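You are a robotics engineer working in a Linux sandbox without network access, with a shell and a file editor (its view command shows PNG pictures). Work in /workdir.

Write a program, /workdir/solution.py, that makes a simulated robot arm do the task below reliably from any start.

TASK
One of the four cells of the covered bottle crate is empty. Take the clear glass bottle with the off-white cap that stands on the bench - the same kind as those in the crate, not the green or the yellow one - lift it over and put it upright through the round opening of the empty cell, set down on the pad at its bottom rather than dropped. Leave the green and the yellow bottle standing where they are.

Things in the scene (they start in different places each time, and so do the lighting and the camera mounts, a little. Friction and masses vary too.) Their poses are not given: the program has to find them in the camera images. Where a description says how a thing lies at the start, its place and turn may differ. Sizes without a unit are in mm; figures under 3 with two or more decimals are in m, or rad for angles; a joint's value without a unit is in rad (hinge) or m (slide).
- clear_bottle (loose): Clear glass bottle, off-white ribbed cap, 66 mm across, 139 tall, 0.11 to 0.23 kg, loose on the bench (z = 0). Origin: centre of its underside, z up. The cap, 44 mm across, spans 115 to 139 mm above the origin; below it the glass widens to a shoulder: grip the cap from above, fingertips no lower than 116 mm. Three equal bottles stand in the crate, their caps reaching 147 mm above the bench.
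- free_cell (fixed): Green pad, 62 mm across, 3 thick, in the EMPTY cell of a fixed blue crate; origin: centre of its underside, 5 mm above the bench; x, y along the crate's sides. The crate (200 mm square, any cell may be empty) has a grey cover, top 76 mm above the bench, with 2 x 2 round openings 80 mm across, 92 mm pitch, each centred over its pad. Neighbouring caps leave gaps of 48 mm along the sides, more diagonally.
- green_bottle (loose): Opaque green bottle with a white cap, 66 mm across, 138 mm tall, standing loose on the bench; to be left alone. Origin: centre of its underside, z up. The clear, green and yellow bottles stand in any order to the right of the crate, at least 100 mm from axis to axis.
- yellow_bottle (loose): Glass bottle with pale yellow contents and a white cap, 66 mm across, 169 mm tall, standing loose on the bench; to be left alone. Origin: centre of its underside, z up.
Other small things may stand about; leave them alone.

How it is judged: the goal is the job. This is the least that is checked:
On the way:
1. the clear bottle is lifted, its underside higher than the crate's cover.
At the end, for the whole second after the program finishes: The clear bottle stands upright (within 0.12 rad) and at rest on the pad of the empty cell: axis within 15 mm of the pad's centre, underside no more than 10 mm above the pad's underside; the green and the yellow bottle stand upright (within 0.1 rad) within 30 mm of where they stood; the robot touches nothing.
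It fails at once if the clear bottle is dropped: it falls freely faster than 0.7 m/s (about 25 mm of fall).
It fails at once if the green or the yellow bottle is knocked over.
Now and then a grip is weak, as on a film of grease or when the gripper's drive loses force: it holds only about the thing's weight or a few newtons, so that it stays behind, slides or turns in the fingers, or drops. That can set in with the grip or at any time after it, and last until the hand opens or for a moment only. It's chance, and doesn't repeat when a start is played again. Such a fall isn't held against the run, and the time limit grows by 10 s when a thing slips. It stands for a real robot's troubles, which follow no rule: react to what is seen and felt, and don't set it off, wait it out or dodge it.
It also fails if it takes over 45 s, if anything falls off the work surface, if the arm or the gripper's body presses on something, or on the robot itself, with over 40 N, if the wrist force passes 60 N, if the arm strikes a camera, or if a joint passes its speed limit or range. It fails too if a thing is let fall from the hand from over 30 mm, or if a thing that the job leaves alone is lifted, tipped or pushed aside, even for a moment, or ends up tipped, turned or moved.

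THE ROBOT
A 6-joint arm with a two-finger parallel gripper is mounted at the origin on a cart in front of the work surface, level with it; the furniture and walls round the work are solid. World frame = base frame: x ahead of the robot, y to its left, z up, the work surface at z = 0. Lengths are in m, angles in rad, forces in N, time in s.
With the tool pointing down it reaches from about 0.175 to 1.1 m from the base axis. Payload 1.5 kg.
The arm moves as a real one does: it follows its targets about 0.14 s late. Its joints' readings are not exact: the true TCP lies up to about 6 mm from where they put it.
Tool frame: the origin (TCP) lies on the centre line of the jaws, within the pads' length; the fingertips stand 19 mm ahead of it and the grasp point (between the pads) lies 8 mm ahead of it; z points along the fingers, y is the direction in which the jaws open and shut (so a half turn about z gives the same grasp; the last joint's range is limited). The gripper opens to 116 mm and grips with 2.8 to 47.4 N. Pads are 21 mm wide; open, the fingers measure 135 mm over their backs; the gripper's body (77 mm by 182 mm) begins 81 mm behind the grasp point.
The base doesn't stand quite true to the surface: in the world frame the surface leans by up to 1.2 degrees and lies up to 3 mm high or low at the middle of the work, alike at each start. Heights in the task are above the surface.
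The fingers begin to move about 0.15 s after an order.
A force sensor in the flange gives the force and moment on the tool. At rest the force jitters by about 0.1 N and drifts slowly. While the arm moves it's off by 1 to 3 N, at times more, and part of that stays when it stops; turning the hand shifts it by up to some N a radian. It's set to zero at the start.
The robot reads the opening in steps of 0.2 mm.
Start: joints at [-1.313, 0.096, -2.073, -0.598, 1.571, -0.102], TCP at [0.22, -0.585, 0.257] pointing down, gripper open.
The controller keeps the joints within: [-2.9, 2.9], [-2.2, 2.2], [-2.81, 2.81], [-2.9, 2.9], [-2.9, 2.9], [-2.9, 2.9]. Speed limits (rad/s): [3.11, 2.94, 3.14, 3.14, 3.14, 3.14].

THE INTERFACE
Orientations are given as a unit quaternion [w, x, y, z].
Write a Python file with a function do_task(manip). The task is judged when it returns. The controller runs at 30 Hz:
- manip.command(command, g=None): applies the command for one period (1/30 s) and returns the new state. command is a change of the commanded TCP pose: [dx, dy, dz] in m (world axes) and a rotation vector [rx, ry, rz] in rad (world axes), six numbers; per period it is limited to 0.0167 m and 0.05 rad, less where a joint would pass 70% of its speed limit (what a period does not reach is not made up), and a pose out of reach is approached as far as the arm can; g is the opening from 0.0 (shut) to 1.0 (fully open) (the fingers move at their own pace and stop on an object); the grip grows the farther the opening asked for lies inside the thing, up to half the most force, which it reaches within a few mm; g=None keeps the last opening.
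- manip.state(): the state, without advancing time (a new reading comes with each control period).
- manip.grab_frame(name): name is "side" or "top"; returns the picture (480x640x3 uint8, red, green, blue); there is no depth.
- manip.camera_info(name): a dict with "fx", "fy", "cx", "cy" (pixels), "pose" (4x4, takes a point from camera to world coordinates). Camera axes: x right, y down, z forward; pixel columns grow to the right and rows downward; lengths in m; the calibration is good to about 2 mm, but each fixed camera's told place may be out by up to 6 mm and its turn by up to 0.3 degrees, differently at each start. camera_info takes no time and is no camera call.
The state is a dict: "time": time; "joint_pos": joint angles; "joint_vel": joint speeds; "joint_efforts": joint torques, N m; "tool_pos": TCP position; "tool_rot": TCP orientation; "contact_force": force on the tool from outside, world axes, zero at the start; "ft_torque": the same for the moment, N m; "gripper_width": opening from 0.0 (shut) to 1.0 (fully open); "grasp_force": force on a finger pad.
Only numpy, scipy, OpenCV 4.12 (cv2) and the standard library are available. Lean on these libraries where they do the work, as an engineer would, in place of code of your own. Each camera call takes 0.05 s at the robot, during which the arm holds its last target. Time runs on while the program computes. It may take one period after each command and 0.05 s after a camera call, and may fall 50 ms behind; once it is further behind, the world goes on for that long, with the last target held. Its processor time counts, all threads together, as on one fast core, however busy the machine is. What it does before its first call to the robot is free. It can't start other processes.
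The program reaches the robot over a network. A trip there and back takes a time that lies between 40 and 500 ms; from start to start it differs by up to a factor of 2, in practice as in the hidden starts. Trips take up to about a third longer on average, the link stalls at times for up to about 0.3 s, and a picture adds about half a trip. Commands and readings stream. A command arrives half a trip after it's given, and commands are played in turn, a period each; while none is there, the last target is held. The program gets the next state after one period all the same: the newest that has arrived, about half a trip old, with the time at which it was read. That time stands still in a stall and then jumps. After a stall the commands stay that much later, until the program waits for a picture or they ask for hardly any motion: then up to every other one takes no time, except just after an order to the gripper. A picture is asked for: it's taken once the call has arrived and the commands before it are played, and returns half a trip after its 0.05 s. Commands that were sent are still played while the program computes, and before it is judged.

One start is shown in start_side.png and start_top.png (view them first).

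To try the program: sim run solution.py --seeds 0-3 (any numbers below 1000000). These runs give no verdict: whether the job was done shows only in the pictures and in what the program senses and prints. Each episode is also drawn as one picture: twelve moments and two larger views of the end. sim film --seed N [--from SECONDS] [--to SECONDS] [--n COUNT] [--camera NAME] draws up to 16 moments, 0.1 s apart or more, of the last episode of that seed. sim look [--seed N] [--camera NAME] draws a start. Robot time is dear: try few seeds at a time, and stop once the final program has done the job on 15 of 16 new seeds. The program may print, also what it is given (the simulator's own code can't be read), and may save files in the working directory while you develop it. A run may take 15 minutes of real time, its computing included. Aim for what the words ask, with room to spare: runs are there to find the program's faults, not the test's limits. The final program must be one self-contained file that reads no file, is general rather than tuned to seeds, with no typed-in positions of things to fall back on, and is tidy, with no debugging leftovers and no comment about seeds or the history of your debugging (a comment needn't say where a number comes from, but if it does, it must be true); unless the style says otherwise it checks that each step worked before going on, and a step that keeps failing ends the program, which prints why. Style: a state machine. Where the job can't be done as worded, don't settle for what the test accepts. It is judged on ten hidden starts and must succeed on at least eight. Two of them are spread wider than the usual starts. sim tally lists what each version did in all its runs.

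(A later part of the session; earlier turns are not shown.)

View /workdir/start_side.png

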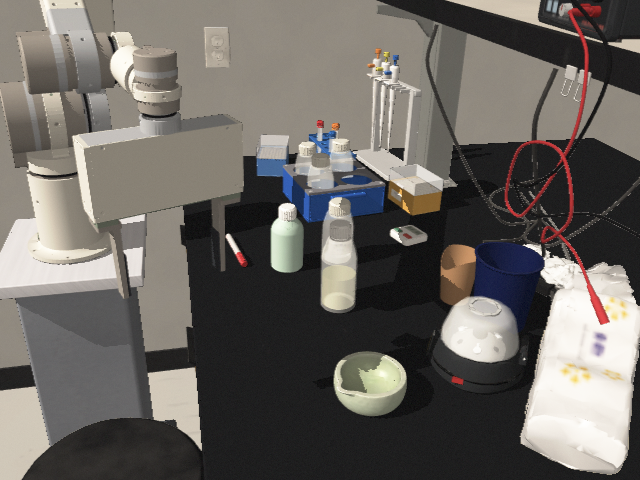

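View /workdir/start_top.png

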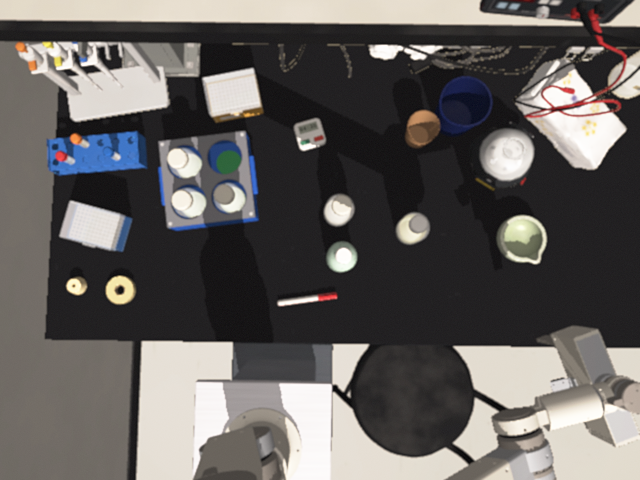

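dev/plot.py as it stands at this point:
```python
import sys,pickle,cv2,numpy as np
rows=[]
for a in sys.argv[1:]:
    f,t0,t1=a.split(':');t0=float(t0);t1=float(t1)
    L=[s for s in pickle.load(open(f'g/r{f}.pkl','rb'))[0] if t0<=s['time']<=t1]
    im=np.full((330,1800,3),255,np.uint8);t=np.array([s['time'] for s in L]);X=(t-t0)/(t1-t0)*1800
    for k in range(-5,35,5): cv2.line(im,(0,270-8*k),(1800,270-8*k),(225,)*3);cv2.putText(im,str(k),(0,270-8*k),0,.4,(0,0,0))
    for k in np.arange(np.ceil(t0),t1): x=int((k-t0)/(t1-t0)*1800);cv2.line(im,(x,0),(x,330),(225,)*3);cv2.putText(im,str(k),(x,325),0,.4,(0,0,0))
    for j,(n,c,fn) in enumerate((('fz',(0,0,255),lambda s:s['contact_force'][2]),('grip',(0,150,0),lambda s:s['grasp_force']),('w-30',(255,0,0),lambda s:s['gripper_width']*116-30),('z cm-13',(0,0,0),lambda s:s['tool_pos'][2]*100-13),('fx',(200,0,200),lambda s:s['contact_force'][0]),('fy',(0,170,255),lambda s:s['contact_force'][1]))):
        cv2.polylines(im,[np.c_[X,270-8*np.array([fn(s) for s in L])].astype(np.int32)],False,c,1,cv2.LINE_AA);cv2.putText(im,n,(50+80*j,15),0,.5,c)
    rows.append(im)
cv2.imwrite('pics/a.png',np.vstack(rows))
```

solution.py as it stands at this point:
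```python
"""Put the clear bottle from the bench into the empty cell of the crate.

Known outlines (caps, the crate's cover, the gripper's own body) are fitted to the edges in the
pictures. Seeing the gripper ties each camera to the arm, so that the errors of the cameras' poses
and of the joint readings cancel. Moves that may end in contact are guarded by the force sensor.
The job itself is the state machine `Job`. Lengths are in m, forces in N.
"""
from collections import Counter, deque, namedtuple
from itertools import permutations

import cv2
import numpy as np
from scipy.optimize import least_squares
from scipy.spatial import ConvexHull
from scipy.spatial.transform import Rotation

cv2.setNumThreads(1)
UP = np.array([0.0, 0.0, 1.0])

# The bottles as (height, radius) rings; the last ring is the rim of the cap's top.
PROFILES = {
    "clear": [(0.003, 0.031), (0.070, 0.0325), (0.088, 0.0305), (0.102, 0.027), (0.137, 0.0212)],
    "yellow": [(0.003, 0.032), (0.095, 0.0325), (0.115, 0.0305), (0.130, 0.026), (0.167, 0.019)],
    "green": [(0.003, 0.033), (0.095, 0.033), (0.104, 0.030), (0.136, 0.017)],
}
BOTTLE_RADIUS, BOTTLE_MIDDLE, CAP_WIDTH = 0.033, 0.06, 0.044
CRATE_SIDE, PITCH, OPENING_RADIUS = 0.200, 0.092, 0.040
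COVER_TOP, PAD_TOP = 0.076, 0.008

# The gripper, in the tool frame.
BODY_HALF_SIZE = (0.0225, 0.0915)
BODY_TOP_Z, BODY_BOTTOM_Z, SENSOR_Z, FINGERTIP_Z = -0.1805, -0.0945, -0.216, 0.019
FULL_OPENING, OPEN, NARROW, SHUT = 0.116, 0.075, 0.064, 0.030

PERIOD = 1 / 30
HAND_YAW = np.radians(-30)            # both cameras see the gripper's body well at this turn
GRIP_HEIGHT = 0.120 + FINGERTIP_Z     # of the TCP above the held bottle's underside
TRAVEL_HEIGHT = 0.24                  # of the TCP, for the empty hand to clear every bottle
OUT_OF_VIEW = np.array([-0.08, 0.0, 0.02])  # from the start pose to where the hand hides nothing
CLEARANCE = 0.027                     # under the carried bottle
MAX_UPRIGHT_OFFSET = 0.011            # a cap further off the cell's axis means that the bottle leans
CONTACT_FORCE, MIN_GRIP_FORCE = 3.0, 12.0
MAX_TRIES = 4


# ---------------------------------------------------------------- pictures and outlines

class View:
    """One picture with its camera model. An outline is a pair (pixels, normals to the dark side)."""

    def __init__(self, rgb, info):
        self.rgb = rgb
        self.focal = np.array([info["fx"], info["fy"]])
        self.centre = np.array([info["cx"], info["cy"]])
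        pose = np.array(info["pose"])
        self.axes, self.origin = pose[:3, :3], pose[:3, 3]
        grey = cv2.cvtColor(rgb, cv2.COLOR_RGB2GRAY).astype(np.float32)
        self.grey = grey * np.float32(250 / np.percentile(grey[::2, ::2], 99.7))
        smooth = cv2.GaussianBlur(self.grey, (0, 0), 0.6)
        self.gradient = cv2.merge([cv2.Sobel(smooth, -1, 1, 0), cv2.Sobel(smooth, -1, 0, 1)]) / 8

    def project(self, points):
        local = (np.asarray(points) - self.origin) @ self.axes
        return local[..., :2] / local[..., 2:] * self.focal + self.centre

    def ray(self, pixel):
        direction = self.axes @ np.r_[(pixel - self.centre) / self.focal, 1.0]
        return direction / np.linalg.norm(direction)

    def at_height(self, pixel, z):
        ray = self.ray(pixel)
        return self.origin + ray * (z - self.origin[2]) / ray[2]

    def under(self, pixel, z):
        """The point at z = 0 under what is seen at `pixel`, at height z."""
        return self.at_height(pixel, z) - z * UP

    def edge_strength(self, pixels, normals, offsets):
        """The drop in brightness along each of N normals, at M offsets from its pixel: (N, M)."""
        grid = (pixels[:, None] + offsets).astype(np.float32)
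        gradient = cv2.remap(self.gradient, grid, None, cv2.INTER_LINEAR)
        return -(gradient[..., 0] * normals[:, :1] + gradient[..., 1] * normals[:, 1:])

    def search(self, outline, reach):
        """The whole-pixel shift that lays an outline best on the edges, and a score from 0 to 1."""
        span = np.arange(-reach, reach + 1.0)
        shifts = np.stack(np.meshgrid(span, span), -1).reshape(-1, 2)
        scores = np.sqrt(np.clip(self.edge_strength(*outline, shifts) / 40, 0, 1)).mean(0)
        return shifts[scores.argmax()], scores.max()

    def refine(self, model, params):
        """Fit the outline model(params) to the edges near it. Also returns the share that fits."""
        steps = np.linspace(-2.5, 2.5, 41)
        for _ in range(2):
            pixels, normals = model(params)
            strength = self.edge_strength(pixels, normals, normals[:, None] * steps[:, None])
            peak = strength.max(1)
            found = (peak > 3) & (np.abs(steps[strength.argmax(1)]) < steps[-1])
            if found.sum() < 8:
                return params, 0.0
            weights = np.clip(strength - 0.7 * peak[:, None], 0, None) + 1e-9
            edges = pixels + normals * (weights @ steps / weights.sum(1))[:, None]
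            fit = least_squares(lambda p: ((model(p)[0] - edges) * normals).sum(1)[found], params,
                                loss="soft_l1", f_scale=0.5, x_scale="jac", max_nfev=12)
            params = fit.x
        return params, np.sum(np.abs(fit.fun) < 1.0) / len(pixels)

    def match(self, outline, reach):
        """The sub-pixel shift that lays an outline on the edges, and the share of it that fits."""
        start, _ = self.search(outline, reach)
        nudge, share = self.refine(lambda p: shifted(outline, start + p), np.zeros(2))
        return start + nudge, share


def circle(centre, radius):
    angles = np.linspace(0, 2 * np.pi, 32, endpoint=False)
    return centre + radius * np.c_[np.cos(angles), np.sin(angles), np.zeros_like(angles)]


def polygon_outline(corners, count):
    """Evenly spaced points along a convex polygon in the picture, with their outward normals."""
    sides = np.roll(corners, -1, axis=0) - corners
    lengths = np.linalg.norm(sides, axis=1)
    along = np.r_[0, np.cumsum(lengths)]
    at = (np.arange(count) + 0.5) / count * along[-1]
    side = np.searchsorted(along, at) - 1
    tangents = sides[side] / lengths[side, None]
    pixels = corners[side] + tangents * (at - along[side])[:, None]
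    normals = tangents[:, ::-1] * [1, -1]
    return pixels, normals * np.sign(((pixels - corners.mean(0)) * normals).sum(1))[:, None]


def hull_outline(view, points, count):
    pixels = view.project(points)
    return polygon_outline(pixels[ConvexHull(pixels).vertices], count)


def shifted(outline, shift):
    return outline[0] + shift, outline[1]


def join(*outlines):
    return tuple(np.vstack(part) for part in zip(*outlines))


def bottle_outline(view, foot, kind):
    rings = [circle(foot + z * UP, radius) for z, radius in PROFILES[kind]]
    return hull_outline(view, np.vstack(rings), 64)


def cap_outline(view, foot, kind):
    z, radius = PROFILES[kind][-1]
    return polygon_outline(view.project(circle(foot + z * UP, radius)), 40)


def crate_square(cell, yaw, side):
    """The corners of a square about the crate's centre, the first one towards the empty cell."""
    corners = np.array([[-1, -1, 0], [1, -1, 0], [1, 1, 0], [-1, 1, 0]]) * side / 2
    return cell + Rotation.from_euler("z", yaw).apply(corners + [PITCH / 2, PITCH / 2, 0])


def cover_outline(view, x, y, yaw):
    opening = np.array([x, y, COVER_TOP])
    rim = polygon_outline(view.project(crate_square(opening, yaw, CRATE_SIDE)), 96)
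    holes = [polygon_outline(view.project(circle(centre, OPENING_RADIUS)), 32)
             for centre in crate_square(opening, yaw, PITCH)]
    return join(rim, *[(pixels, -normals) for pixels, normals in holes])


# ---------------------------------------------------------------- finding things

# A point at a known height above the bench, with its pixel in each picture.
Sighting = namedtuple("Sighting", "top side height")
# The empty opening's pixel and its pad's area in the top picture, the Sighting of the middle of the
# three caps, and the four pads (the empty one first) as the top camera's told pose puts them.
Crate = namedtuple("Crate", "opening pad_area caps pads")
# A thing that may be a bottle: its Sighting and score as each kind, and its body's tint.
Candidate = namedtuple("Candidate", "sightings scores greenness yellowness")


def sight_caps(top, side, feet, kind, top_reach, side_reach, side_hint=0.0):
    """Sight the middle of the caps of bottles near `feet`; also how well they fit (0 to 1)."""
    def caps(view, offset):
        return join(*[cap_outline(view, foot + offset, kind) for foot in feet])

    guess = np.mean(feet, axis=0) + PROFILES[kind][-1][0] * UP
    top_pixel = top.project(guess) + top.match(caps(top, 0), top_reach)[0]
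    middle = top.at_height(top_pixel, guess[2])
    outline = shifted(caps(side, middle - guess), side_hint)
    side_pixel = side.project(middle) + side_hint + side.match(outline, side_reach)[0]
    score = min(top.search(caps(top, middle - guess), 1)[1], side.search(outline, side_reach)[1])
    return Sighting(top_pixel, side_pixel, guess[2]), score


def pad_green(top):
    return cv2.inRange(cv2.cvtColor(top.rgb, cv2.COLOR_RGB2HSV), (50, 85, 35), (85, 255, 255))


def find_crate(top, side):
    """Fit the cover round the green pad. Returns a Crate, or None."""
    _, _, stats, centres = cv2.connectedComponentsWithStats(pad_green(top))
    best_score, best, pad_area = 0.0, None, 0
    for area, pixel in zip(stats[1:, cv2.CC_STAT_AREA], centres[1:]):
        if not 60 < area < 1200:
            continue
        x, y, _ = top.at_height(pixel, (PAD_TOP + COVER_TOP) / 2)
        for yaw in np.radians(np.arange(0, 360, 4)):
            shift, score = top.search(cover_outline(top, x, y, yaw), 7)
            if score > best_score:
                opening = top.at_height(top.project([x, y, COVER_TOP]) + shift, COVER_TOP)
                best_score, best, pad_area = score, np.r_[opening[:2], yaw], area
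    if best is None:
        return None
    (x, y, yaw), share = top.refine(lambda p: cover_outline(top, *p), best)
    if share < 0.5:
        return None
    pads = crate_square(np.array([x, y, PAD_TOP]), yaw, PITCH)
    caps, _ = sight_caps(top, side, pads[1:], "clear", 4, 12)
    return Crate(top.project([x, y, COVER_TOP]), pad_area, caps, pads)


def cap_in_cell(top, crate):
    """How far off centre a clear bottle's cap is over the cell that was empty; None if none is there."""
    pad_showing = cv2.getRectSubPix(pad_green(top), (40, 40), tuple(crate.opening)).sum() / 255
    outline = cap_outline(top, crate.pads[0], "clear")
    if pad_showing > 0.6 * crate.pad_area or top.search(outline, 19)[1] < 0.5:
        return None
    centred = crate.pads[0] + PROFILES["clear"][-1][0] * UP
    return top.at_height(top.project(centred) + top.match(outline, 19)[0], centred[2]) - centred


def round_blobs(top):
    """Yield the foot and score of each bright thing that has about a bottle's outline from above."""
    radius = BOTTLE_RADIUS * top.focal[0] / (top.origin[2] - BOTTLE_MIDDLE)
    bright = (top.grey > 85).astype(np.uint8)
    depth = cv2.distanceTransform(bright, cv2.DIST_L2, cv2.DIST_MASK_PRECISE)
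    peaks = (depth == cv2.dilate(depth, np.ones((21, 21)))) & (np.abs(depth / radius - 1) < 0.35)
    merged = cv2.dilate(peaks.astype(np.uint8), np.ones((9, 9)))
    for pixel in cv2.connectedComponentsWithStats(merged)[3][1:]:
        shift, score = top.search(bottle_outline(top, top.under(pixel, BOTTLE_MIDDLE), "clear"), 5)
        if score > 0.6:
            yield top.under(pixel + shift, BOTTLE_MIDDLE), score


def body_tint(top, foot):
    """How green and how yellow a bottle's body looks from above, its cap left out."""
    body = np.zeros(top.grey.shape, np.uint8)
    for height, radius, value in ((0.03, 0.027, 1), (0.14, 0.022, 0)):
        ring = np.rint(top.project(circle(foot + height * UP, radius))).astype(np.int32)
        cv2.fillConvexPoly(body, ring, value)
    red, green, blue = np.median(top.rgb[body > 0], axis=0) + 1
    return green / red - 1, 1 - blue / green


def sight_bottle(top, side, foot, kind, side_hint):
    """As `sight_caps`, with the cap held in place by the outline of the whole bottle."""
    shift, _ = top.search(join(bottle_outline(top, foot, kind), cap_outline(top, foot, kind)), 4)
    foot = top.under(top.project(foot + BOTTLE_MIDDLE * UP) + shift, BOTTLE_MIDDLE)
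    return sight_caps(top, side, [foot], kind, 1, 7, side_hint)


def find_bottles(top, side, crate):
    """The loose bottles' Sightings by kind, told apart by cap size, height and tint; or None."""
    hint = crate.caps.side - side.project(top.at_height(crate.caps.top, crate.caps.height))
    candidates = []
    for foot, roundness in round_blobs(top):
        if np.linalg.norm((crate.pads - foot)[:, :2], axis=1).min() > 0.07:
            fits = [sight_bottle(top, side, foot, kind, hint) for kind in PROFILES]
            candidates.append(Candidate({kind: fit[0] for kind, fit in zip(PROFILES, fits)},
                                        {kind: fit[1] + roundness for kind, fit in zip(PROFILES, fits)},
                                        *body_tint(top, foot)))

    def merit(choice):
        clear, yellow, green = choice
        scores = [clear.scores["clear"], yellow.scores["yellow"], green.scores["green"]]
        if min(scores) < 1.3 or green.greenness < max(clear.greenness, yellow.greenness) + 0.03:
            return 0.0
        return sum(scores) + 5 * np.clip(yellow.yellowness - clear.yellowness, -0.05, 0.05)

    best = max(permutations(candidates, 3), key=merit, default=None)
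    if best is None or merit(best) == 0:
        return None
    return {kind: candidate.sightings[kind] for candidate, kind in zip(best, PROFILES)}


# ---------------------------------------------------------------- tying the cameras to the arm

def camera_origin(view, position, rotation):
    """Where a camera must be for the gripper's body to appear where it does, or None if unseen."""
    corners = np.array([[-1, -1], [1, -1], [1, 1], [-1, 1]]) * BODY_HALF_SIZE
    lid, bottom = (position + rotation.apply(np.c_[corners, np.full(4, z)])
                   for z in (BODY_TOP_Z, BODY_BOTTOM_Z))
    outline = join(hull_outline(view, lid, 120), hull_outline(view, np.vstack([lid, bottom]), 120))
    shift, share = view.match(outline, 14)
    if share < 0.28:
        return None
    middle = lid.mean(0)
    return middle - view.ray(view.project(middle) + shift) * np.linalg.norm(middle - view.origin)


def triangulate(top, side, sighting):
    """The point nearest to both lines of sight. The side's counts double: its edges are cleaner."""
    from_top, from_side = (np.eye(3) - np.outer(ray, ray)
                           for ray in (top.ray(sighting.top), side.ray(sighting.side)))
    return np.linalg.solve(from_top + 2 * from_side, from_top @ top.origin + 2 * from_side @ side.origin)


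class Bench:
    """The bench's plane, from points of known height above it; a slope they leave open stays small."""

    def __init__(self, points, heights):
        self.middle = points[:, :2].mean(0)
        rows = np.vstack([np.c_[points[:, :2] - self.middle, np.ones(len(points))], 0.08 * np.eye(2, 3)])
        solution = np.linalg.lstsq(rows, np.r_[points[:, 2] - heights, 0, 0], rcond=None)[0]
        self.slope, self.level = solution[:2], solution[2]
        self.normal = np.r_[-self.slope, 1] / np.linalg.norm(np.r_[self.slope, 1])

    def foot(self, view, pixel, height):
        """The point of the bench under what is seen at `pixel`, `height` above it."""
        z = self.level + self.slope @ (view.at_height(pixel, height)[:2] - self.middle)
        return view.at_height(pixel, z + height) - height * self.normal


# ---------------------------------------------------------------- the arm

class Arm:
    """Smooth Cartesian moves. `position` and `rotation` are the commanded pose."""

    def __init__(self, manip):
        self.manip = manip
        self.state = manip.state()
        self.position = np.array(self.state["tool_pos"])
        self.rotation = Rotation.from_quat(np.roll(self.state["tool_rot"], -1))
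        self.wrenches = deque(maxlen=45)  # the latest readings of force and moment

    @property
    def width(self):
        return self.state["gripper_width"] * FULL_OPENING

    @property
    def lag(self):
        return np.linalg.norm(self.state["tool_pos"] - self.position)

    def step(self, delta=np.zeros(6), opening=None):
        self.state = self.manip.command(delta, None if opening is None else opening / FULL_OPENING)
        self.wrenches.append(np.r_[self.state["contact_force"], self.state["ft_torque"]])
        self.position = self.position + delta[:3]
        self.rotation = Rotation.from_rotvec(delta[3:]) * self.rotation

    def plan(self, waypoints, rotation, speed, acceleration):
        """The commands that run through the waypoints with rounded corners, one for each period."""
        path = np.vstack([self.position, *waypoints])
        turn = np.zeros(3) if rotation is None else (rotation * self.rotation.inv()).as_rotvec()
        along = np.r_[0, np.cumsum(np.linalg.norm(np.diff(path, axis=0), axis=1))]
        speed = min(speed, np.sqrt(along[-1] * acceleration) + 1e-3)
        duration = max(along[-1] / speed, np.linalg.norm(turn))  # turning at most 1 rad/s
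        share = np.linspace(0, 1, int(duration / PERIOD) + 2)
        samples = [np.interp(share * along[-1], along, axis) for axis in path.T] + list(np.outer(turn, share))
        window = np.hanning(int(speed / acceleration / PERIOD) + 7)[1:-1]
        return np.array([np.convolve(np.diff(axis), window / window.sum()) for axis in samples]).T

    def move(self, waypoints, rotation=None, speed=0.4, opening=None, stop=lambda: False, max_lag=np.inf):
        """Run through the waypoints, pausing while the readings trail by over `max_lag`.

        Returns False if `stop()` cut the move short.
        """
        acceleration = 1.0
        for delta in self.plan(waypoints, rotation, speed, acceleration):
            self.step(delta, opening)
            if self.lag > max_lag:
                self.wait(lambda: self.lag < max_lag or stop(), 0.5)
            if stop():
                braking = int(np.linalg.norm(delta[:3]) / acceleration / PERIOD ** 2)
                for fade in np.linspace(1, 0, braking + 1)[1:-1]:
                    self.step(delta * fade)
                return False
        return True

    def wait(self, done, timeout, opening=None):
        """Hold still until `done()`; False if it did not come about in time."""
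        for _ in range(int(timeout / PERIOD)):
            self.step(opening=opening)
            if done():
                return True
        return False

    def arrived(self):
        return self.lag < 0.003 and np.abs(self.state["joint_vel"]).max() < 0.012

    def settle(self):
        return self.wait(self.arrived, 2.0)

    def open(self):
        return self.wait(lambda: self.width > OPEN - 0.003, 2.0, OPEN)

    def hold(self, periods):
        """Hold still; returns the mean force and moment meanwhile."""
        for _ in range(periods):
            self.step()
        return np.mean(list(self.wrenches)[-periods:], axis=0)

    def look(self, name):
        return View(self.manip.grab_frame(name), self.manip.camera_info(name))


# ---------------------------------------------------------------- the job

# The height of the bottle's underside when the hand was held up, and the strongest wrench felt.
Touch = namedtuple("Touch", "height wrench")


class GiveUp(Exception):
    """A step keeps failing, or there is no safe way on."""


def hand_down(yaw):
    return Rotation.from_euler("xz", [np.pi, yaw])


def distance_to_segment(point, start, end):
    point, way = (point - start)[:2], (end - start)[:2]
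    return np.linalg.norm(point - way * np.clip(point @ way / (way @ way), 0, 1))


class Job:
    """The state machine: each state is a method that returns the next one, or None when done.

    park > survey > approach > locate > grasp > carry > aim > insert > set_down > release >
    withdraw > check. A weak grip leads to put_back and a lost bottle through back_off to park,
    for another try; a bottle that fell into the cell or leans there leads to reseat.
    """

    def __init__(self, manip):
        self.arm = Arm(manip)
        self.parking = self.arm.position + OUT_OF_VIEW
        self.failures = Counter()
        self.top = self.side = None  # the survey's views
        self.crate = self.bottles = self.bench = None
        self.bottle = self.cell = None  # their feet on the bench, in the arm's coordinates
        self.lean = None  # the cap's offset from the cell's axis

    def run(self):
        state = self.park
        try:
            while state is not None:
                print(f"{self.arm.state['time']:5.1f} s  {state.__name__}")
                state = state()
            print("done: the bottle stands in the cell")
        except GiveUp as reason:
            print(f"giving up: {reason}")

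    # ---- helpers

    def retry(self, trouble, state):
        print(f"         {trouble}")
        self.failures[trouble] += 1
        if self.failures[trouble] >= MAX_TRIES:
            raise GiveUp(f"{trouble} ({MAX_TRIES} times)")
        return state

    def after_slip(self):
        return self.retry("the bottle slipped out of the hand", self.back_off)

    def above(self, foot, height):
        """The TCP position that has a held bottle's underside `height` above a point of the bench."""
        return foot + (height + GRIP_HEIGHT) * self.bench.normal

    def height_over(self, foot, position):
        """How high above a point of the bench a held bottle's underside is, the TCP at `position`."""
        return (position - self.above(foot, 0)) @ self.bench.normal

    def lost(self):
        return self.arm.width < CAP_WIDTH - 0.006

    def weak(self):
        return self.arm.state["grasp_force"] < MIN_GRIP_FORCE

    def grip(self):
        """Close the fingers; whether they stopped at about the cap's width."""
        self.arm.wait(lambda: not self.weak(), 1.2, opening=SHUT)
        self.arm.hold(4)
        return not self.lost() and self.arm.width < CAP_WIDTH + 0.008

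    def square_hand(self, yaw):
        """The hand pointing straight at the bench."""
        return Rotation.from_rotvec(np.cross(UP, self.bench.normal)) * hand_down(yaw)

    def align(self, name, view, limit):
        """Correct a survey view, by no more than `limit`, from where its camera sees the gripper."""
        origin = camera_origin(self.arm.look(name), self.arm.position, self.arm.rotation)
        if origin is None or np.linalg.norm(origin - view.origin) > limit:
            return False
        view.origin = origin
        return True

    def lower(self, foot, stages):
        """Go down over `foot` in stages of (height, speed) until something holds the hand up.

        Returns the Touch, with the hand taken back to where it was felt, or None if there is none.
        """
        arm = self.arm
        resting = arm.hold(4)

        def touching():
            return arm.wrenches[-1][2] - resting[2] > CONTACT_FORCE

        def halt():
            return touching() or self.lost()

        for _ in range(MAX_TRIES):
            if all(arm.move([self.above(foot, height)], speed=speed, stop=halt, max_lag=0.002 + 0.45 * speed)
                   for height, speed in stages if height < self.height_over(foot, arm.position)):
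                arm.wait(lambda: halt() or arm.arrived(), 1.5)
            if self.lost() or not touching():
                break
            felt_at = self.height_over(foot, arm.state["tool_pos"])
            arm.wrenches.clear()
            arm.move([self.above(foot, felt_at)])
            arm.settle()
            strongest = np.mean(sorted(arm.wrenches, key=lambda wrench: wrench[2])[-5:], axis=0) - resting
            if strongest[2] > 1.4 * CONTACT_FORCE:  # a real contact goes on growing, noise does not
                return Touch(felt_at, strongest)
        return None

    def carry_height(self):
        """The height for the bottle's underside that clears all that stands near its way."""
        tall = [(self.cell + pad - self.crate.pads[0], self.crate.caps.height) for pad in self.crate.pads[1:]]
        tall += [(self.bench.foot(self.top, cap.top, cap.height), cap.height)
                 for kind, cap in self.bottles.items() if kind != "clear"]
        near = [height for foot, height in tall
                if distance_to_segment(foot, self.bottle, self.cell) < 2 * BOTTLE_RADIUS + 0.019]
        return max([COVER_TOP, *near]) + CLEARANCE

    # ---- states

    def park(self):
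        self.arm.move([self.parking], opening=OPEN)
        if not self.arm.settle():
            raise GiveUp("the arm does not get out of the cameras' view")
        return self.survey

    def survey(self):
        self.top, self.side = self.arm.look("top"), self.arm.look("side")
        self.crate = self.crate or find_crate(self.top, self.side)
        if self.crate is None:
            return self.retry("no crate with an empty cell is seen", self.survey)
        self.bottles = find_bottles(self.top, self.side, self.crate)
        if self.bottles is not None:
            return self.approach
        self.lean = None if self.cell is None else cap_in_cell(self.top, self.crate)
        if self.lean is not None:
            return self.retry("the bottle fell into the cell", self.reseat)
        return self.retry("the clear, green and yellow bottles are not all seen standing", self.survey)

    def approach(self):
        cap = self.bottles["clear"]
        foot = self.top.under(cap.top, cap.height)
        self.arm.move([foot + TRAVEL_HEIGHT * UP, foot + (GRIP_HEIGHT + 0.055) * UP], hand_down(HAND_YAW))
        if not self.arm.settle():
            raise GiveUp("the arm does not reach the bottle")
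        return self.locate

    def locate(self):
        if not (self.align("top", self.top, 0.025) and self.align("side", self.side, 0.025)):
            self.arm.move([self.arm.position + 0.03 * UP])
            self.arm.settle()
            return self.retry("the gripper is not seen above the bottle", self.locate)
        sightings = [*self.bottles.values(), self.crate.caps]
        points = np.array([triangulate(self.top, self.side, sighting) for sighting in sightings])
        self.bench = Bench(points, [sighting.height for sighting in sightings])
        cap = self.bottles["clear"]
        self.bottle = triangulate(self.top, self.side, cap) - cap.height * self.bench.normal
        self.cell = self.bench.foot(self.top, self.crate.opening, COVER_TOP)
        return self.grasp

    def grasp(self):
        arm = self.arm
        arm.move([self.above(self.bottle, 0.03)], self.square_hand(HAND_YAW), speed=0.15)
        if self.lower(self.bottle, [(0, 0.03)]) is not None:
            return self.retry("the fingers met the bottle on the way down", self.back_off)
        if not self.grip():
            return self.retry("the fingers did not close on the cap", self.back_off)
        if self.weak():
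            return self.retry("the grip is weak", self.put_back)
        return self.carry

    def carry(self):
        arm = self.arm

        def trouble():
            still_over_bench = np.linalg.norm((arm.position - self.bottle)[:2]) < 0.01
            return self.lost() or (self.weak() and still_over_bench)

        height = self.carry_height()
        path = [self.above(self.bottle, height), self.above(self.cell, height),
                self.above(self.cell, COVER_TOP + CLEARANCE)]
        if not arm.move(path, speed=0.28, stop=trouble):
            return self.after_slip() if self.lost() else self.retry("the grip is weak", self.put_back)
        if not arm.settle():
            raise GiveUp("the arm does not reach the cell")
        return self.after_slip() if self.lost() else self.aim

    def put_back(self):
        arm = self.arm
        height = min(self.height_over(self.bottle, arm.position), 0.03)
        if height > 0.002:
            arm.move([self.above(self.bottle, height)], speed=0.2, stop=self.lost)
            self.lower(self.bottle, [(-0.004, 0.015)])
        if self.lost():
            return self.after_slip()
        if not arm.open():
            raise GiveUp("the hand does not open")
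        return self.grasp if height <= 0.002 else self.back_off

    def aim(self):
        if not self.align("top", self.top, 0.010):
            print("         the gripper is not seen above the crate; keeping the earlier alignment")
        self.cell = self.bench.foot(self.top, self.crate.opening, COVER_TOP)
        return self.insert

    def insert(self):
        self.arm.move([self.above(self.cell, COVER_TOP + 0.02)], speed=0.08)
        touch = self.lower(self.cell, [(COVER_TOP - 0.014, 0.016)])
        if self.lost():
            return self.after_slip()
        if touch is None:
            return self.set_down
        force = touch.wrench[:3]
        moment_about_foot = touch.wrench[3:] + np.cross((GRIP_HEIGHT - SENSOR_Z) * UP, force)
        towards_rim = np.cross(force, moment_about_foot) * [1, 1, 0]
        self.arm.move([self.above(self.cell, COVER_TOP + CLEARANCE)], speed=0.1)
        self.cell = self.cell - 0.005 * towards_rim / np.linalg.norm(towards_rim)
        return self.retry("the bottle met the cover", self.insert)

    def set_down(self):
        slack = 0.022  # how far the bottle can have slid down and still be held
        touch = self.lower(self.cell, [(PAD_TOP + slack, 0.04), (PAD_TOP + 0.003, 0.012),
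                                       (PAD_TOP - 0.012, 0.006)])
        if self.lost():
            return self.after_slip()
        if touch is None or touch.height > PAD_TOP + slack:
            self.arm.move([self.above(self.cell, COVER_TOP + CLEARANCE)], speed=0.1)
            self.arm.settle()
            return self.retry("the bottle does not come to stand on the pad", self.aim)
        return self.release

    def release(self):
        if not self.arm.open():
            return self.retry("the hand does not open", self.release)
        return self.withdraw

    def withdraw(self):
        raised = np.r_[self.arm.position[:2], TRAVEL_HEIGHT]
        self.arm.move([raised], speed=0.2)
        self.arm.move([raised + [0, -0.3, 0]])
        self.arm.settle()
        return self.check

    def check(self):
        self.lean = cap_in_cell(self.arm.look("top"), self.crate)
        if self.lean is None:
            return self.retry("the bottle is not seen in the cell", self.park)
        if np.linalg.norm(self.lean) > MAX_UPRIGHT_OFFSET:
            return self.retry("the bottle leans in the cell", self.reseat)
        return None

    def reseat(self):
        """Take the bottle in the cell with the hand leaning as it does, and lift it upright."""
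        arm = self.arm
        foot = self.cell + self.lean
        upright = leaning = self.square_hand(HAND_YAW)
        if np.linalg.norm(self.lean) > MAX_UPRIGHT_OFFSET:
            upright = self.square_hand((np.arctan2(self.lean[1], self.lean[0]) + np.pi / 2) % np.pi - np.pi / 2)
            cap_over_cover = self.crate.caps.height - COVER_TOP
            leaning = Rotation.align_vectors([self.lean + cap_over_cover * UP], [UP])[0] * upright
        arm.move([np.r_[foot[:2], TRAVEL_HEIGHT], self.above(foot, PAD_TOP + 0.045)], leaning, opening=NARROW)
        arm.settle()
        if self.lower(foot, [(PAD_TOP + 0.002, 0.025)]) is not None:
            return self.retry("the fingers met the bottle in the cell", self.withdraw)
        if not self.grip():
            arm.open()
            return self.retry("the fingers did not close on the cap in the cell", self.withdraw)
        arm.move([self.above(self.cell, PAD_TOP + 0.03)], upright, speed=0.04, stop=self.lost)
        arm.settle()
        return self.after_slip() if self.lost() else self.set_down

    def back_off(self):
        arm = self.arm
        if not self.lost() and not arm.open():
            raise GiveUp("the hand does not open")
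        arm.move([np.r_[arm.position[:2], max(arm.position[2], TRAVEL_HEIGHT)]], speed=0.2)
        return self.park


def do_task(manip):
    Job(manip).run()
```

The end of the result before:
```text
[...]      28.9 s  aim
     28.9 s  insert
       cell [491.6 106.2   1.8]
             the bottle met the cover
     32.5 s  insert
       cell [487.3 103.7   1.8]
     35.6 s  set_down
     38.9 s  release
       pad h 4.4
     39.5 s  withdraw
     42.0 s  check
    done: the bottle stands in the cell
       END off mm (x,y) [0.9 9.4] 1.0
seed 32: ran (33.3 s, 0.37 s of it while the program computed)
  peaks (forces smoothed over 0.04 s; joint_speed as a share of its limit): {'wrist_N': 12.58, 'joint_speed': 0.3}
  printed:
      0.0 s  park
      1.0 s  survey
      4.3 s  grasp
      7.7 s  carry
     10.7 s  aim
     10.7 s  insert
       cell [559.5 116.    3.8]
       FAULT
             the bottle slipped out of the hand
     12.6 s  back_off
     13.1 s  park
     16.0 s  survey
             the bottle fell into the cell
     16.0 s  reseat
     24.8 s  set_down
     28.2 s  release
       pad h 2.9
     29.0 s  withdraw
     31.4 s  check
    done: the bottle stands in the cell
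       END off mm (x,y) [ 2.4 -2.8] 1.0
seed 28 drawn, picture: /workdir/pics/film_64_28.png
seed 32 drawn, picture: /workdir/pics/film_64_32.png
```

```bash
cd /workdir; f=$(ls -t g/r*.pkl | head -1); f=${f:3:9}; python3 dev/plot.py $f:18:30 $f:30:42; sim film --seed 28 --from 20.5 --to 30 --n 12 --camera side
```

View /workdir/pics/a.png

View /workdir/pics/film_64_28.png

```text
picture: /workdir/pics/part_3_28.png
```

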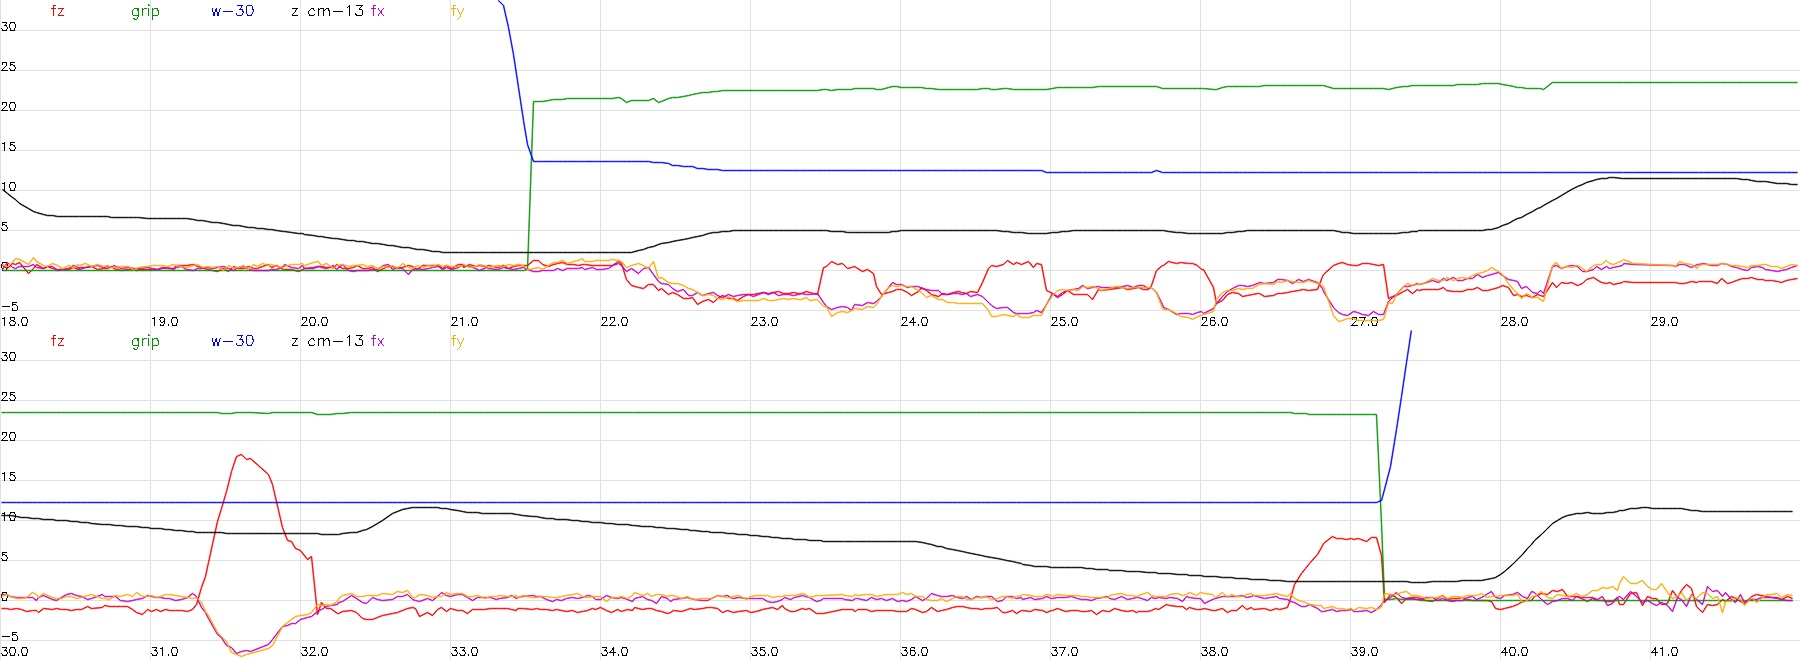

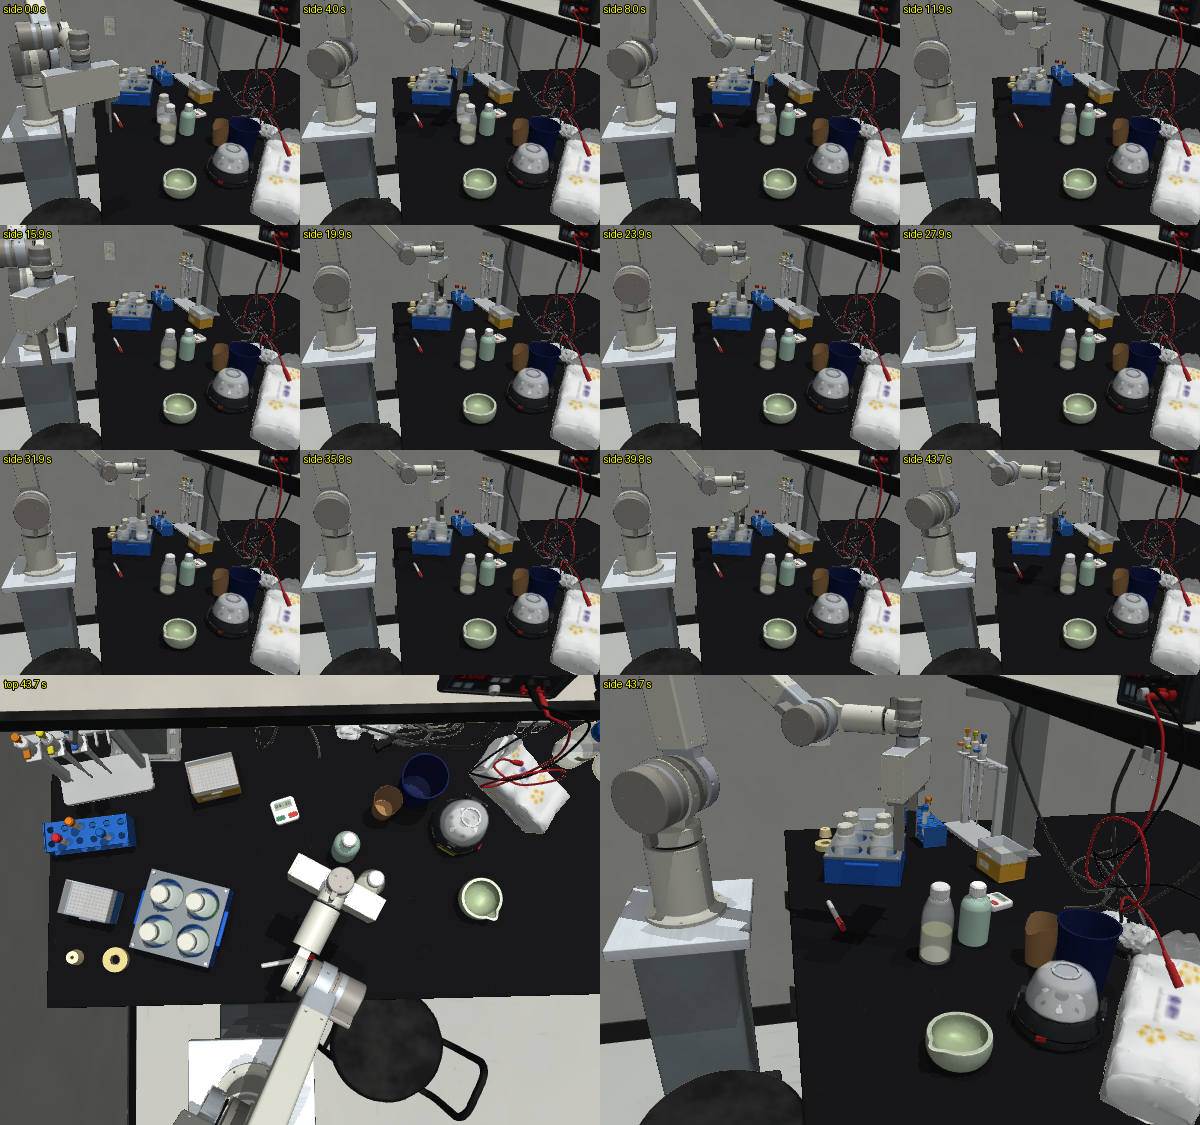

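```bash
cd /workdir; python3 - <<'E'
s=open('solution.py').read()
def rep(a,b):
    global s
    assert s.count(a)==1,a
    s=s.replace(a,b)
rep('''print("done: the bottle stands in the cell")''','''print(f"done: the bottle stands in the cell, {1000 * np.linalg.norm(self.lean):.0f} mm off centre")''')
rep('''        self.arm.move([foot + TRAVEL_HEIGHT * UP, foot + (GRIP_HEIGHT + 0.055) * UP], hand_down(HAND_YAW))
''','''        hover = foot + (GRIP_HEIGHT + 0.055) * UP
        self.arm.move([foot + TRAVEL_HEIGHT * UP, hover], hand_down(HAND_YAW))
''')
rep('''            upright = self.square_hand((np.arctan2(self.lean[1], self.lean[0]) + np.pi / 2) % np.pi - np.pi / 2)
''','''            heading = np.arctan2(self.lean[1], self.lean[0])
            upright = self.square_hand((heading + np.pi / 2) % np.pi - np.pi / 2)
''')
rep("still_over_bench = ","still_over_its_place = ");rep("and still_over_bench","and still_over_its_place")
open('solution.py','w').write(s)
E
awk 'length>112' solution.py; sim run solution.py --seeds 100-107 | grep -Ev "s  (park|aim|insert|approach|locate|survey|grasp|carry|set_down|release|withdraw|check)|printed"
```

```text
seed 100: ran (23.45 s, 0.25 s of it while the program computed)
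  peaks (forces smoothed over 0.04 s; joint_speed as a share of its limit): {'wrist_N': 12.88, 'joint_speed': 0.26}
    done: the bottle stands in the cell, 1 mm off centre
seed 101: ran (22.65 s, 0.26 s of it while the program computed)
  peaks (forces smoothed over 0.04 s; joint_speed as a share of its limit): {'wrist_N': 10.84, 'joint_speed': 0.23}
    done: the bottle stands in the cell, 1 mm off centre
seed 102: ran (21.62 s, 0.24 s of it while the program computed)
  peaks (forces smoothed over 0.04 s; joint_speed as a share of its limit): {'wrist_N': 9.89, 'joint_speed': 0.25}
    done: the bottle stands in the cell, 2 mm off centre
seed 103: ran (24.18 s, 0.24 s of it while the program computed)
  peaks (forces smoothed over 0.04 s; joint_speed as a share of its limit): {'wrist_N': 17.47, 'joint_speed': 0.22}
    done: the bottle stands in the cell, 2 mm off centre
seed 104: ran (22.82 s, 0.24 s of it while the program computed)
  peaks (forces smoothed over 0.04 s; joint_speed as a share of its limit): {'wrist_N': 16.08, 'joint_speed': 0.23}
    done: the bottle stands in the cell, 2 mm off centre
seed 105: ran (21.95 s, 0.26 s of it while the program computed)
  peaks (forces smoothed over 0.04 s; joint_speed as a share of its limit): {'wrist_N': 6.91, 'joint_speed': 0.28}
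    done: the bottle stands in the cell, 3 mm off centre
seed 106: ran (22.32 s, 0.25 s of it while the program computed)
  peaks (forces smoothed over 0.04 s; joint_speed as a share of its limit): {'wrist_N': 12.64, 'joint_speed': 0.25}
    done: the bottle stands in the cell, 5 mm off centre
seed 107: ran (21.83 s, 0.23 s of it while the program computed)
  peaks (forces smoothed over 0.04 s; joint_speed as a share of its limit): {'wrist_N': 11.77, 'joint_speed': 0.27}
    done: the bottle stands in the cell, 1 mm off centre
seed 100 drawn, picture: /workdir/pics/film_72_100.png
seed 101 drawn, picture: /workdir/pics/film_72_101.png
seed 102 drawn, picture: /workdir/pics/film_72_102.png
seed 103 drawn, picture: /workdir/pics/film_72_103.png
seed 104 drawn, picture: /workdir/pics/film_72_104.png
seed 105 drawn, picture: /workdir/pics/film_72_105.png
seed 106 drawn, picture: /workdir/pics/film_72_106.png
seed 107 drawn, picture: /workdir/pics/film_72_107.png
8 run
```

```bash
cd /workdir; sim run solution.py --seeds 108-115 | grep -Ev "s  (park|aim|insert|approach|locate|survey|grasp|carry|set_down|release|withdraw|check)|printed"; python3 - <<'E'
import cv2,glob,numpy as np
o=[]
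for s in range(100,116):
    im=cv2.imread(glob.glob(f'pics/film_*_{s}.png')[0])
    a=cv2.resize(im[70:170,110:230],(288,240),interpolation=cv2.INTER_CUBIC);b=cv2.resize(im[675+105:675+350,600+200:600+445],(240,240));c=cv2.resize(im[675+120:675+320,110:460],(420,240))
    x=np.hstack([a,b,c]);cv2.putText(x,str(s),(5,20),0,.7,(0,255,255),2);o.append(x)
for k in (0,1): cv2.imwrite(f'pics/{"ab"[k]}.png',np.vstack([np.hstack(o[8*k+i:8*k+i+2]) for i in range(0,8,2)]))
E
```

View /workdir/pics/a.png

View /workdir/pics/b.png

```text
seed 108: ran (21.37 s, 0.24 s of it while the program computed)
  peaks (forces smoothed over 0.04 s; joint_speed as a share of its limit): {'wrist_N': 13.88, 'joint_speed': 0.27}
    done: the bottle stands in the cell, 3 mm off centre
seed 109: ran (22.42 s, 0.24 s of it while the program computed)
  peaks (forces smoothed over 0.04 s; joint_speed as a share of its limit): {'wrist_N': 11.25, 'joint_speed': 0.26}
    done: the bottle stands in the cell, 1 mm off centre
seed 110: ran (23.68 s, 0.23 s of it while the program computed)
  peaks (forces smoothed over 0.04 s; joint_speed as a share of its limit): {'wrist_N': 10.3, 'joint_speed': 0.23}
    done: the bottle stands in the cell, 2 mm off centre
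seed 111: ran (21.56 s, 0.24 s of it while the program computed)
  peaks (forces smoothed over 0.04 s; joint_speed as a share of its limit): {'wrist_N': 11.59, 'joint_speed': 0.28}
    done: the bottle stands in the cell, 6 mm off centre
seed 112: ran (23.09 s, 0.25 s of it while the program computed)
  peaks (forces smoothed over 0.04 s; joint_speed as a share of its limit): {'wrist_N': 17.4, 'joint_speed': 0.25}
    done: the bottle stands in the cell, 2 mm off centre
seed 113: ran (23.12 s, 0.24 s of it while the program computed)
  peaks (forces smoothed over 0.04 s; joint_speed as a share of its limit): {'wrist_N': 11.73, 'joint_speed': 0.22}
    done: the bottle stands in the cell, 2 mm off centre
seed 114: ran (23.57 s, 0.24 s of it while the program computed)
  peaks (forces smoothed over 0.04 s; joint_speed as a share of its limit): {'wrist_N': 17.09, 'joint_speed': 0.22}
    done: the bottle stands in the cell, 1 mm off centre
seed 115: ran (22.56 s, 0.23 s of it while the program computed)
  peaks (forces smoothed over 0.04 s; joint_speed as a share of its limit): {'wrist_N': 15.52, 'joint_speed': 0.28}
    done: the bottle stands in the cell, 1 mm off centre
seed 108 drawn, picture: /workdir/pics/film_80_108.png
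seed 109 drawn, picture: /workdir/pics/film_80_109.png
seed 110 drawn, picture: /workdir/pics/film_80_110.png
seed 111 drawn, picture: /workdir/pics/film_80_111.png
seed 112 drawn, picture: /workdir/pics/film_80_112.png
seed 113 drawn, picture: /workdir/pics/film_80_113.png
seed 114 drawn, picture: /workdir/pics/film_80_114.png
seed 115 drawn, picture: /workdir/pics/film_80_115.png
8 run
```

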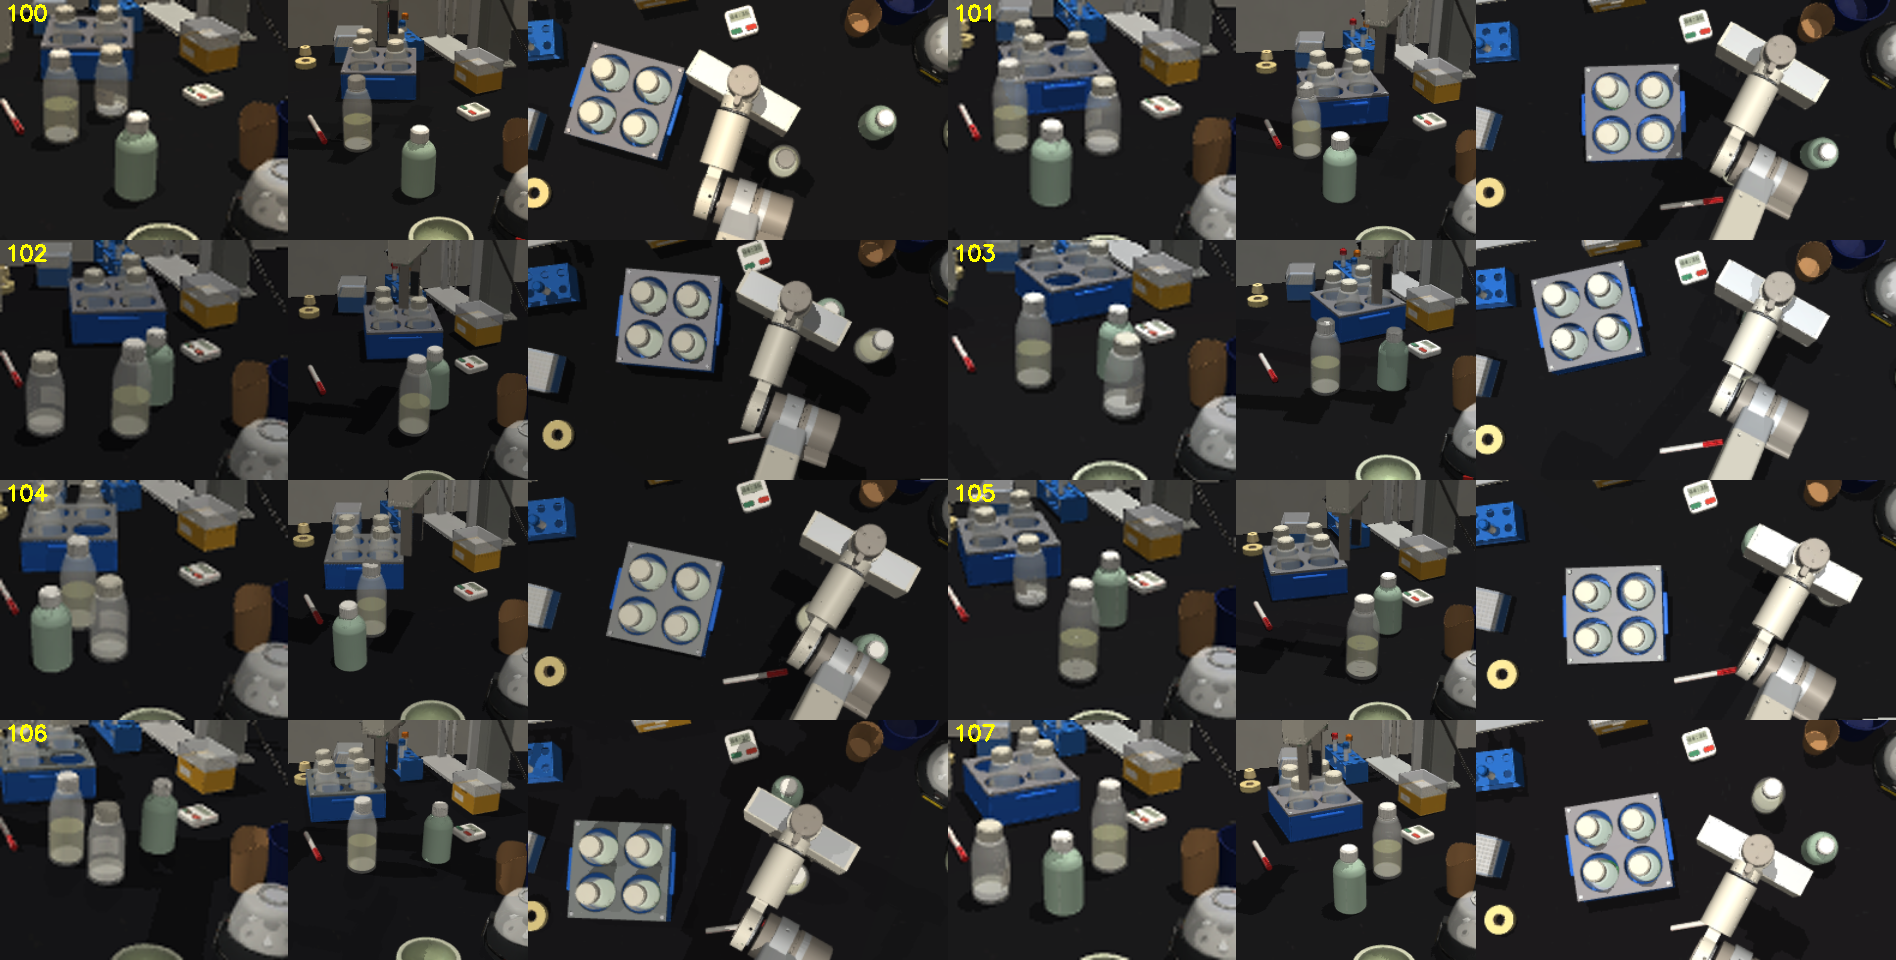

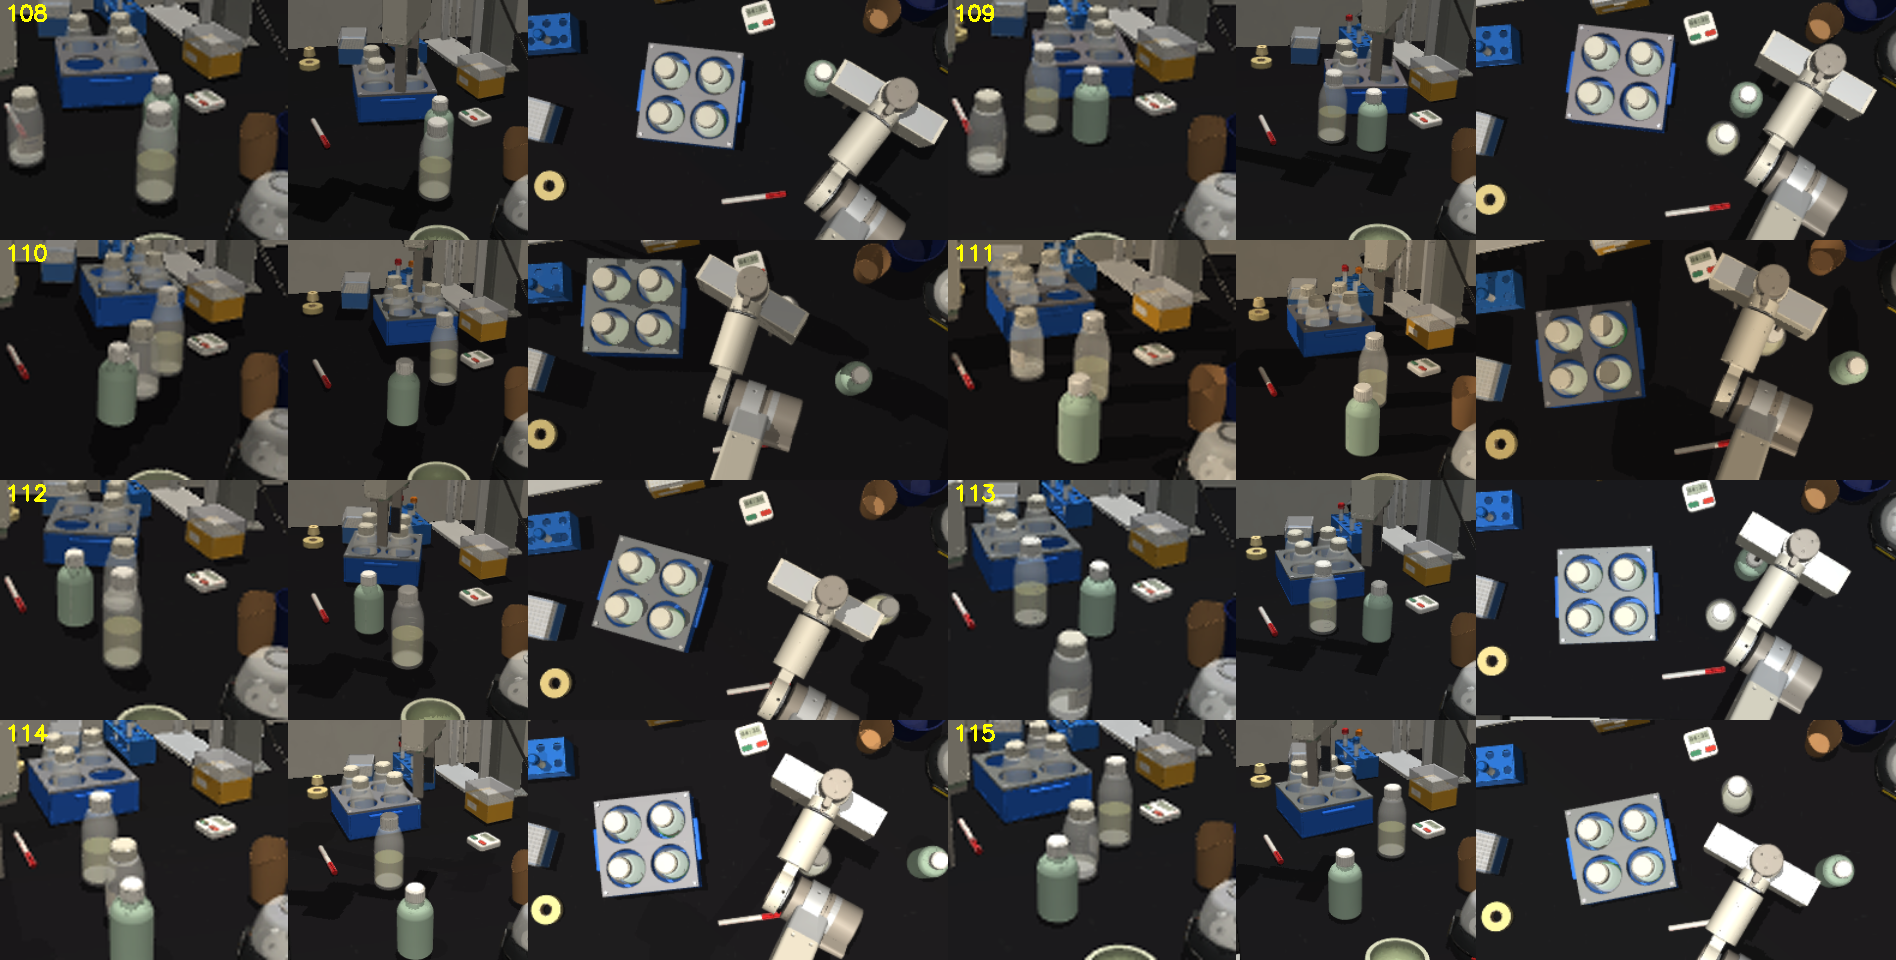

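```bash
cd /workdir; sim tally | tail -30; grep -nE "seed|open\(['\"]|pickle|debug" solution.py; wc -l solution.py
```

```text
versions 1-5: 29 runs
version 6, dev/run.py: 6 runs, on seeds 8-13; peak wrist force 16 N, highest fall 0 mm, largest shift of a thing to be left alone 1 mm
version 7, dev/run.py: 6 runs, on seeds 8-13; peak wrist force 3 N, highest fall 145 mm, largest shift of a thing to be left alone 11 mm
version 8, dev/run.py: 1 runs, on seeds 11; peak wrist force 2 N, highest fall 72 mm, largest shift of a thing to be left alone 1 mm
version 9, dev/run.py: 12 runs, on seeds 14-25; peak wrist force 20 N, highest fall 0 mm, largest shift of a thing to be left alone 1 mm
version 10, dev/run.py: 1 runs, on seeds 26; peak wrist force 17 N, highest fall 0 mm, largest shift of a thing to be left alone 1 mm
version 11, dev/run.py: 1 runs, on seeds 27; peak wrist force 8 N, highest fall 0 mm, largest shift of a thing to be left alone 0 mm
version 12, dev/run.py: 1 runs, on seeds 28; peak wrist force 3 N, highest fall 46 mm, largest shift of a thing to be left alone 1 mm
version 13, dev/run.py: 1 runs, on seeds 29; peak wrist force 11 N, highest fall 8 mm, largest shift of a thing to be left alone 0 mm
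version 14, dev/run.py: 1 runs, on seeds 30; peak wrist force 19 N, highest fall 0 mm, largest shift of a thing to be left alone 0 mm
version 15, dev/run.py: 3 runs, on seeds 28,31-32; peak wrist force 27 N, highest fall 57 mm, largest shift of a thing to be left alone 1 mm
version 16, dev/run.py: 2 runs, on seeds 28,32; peak wrist force 20 N, highest fall 56 mm, largest shift of a thing to be left alone 1 mm
version 17, solution.py as it stands: 16 runs, on seeds 100-115; peak wrist force 18 N, highest fall 0 mm, largest shift of a thing to be left alone 1 mm
698 solution.py
```

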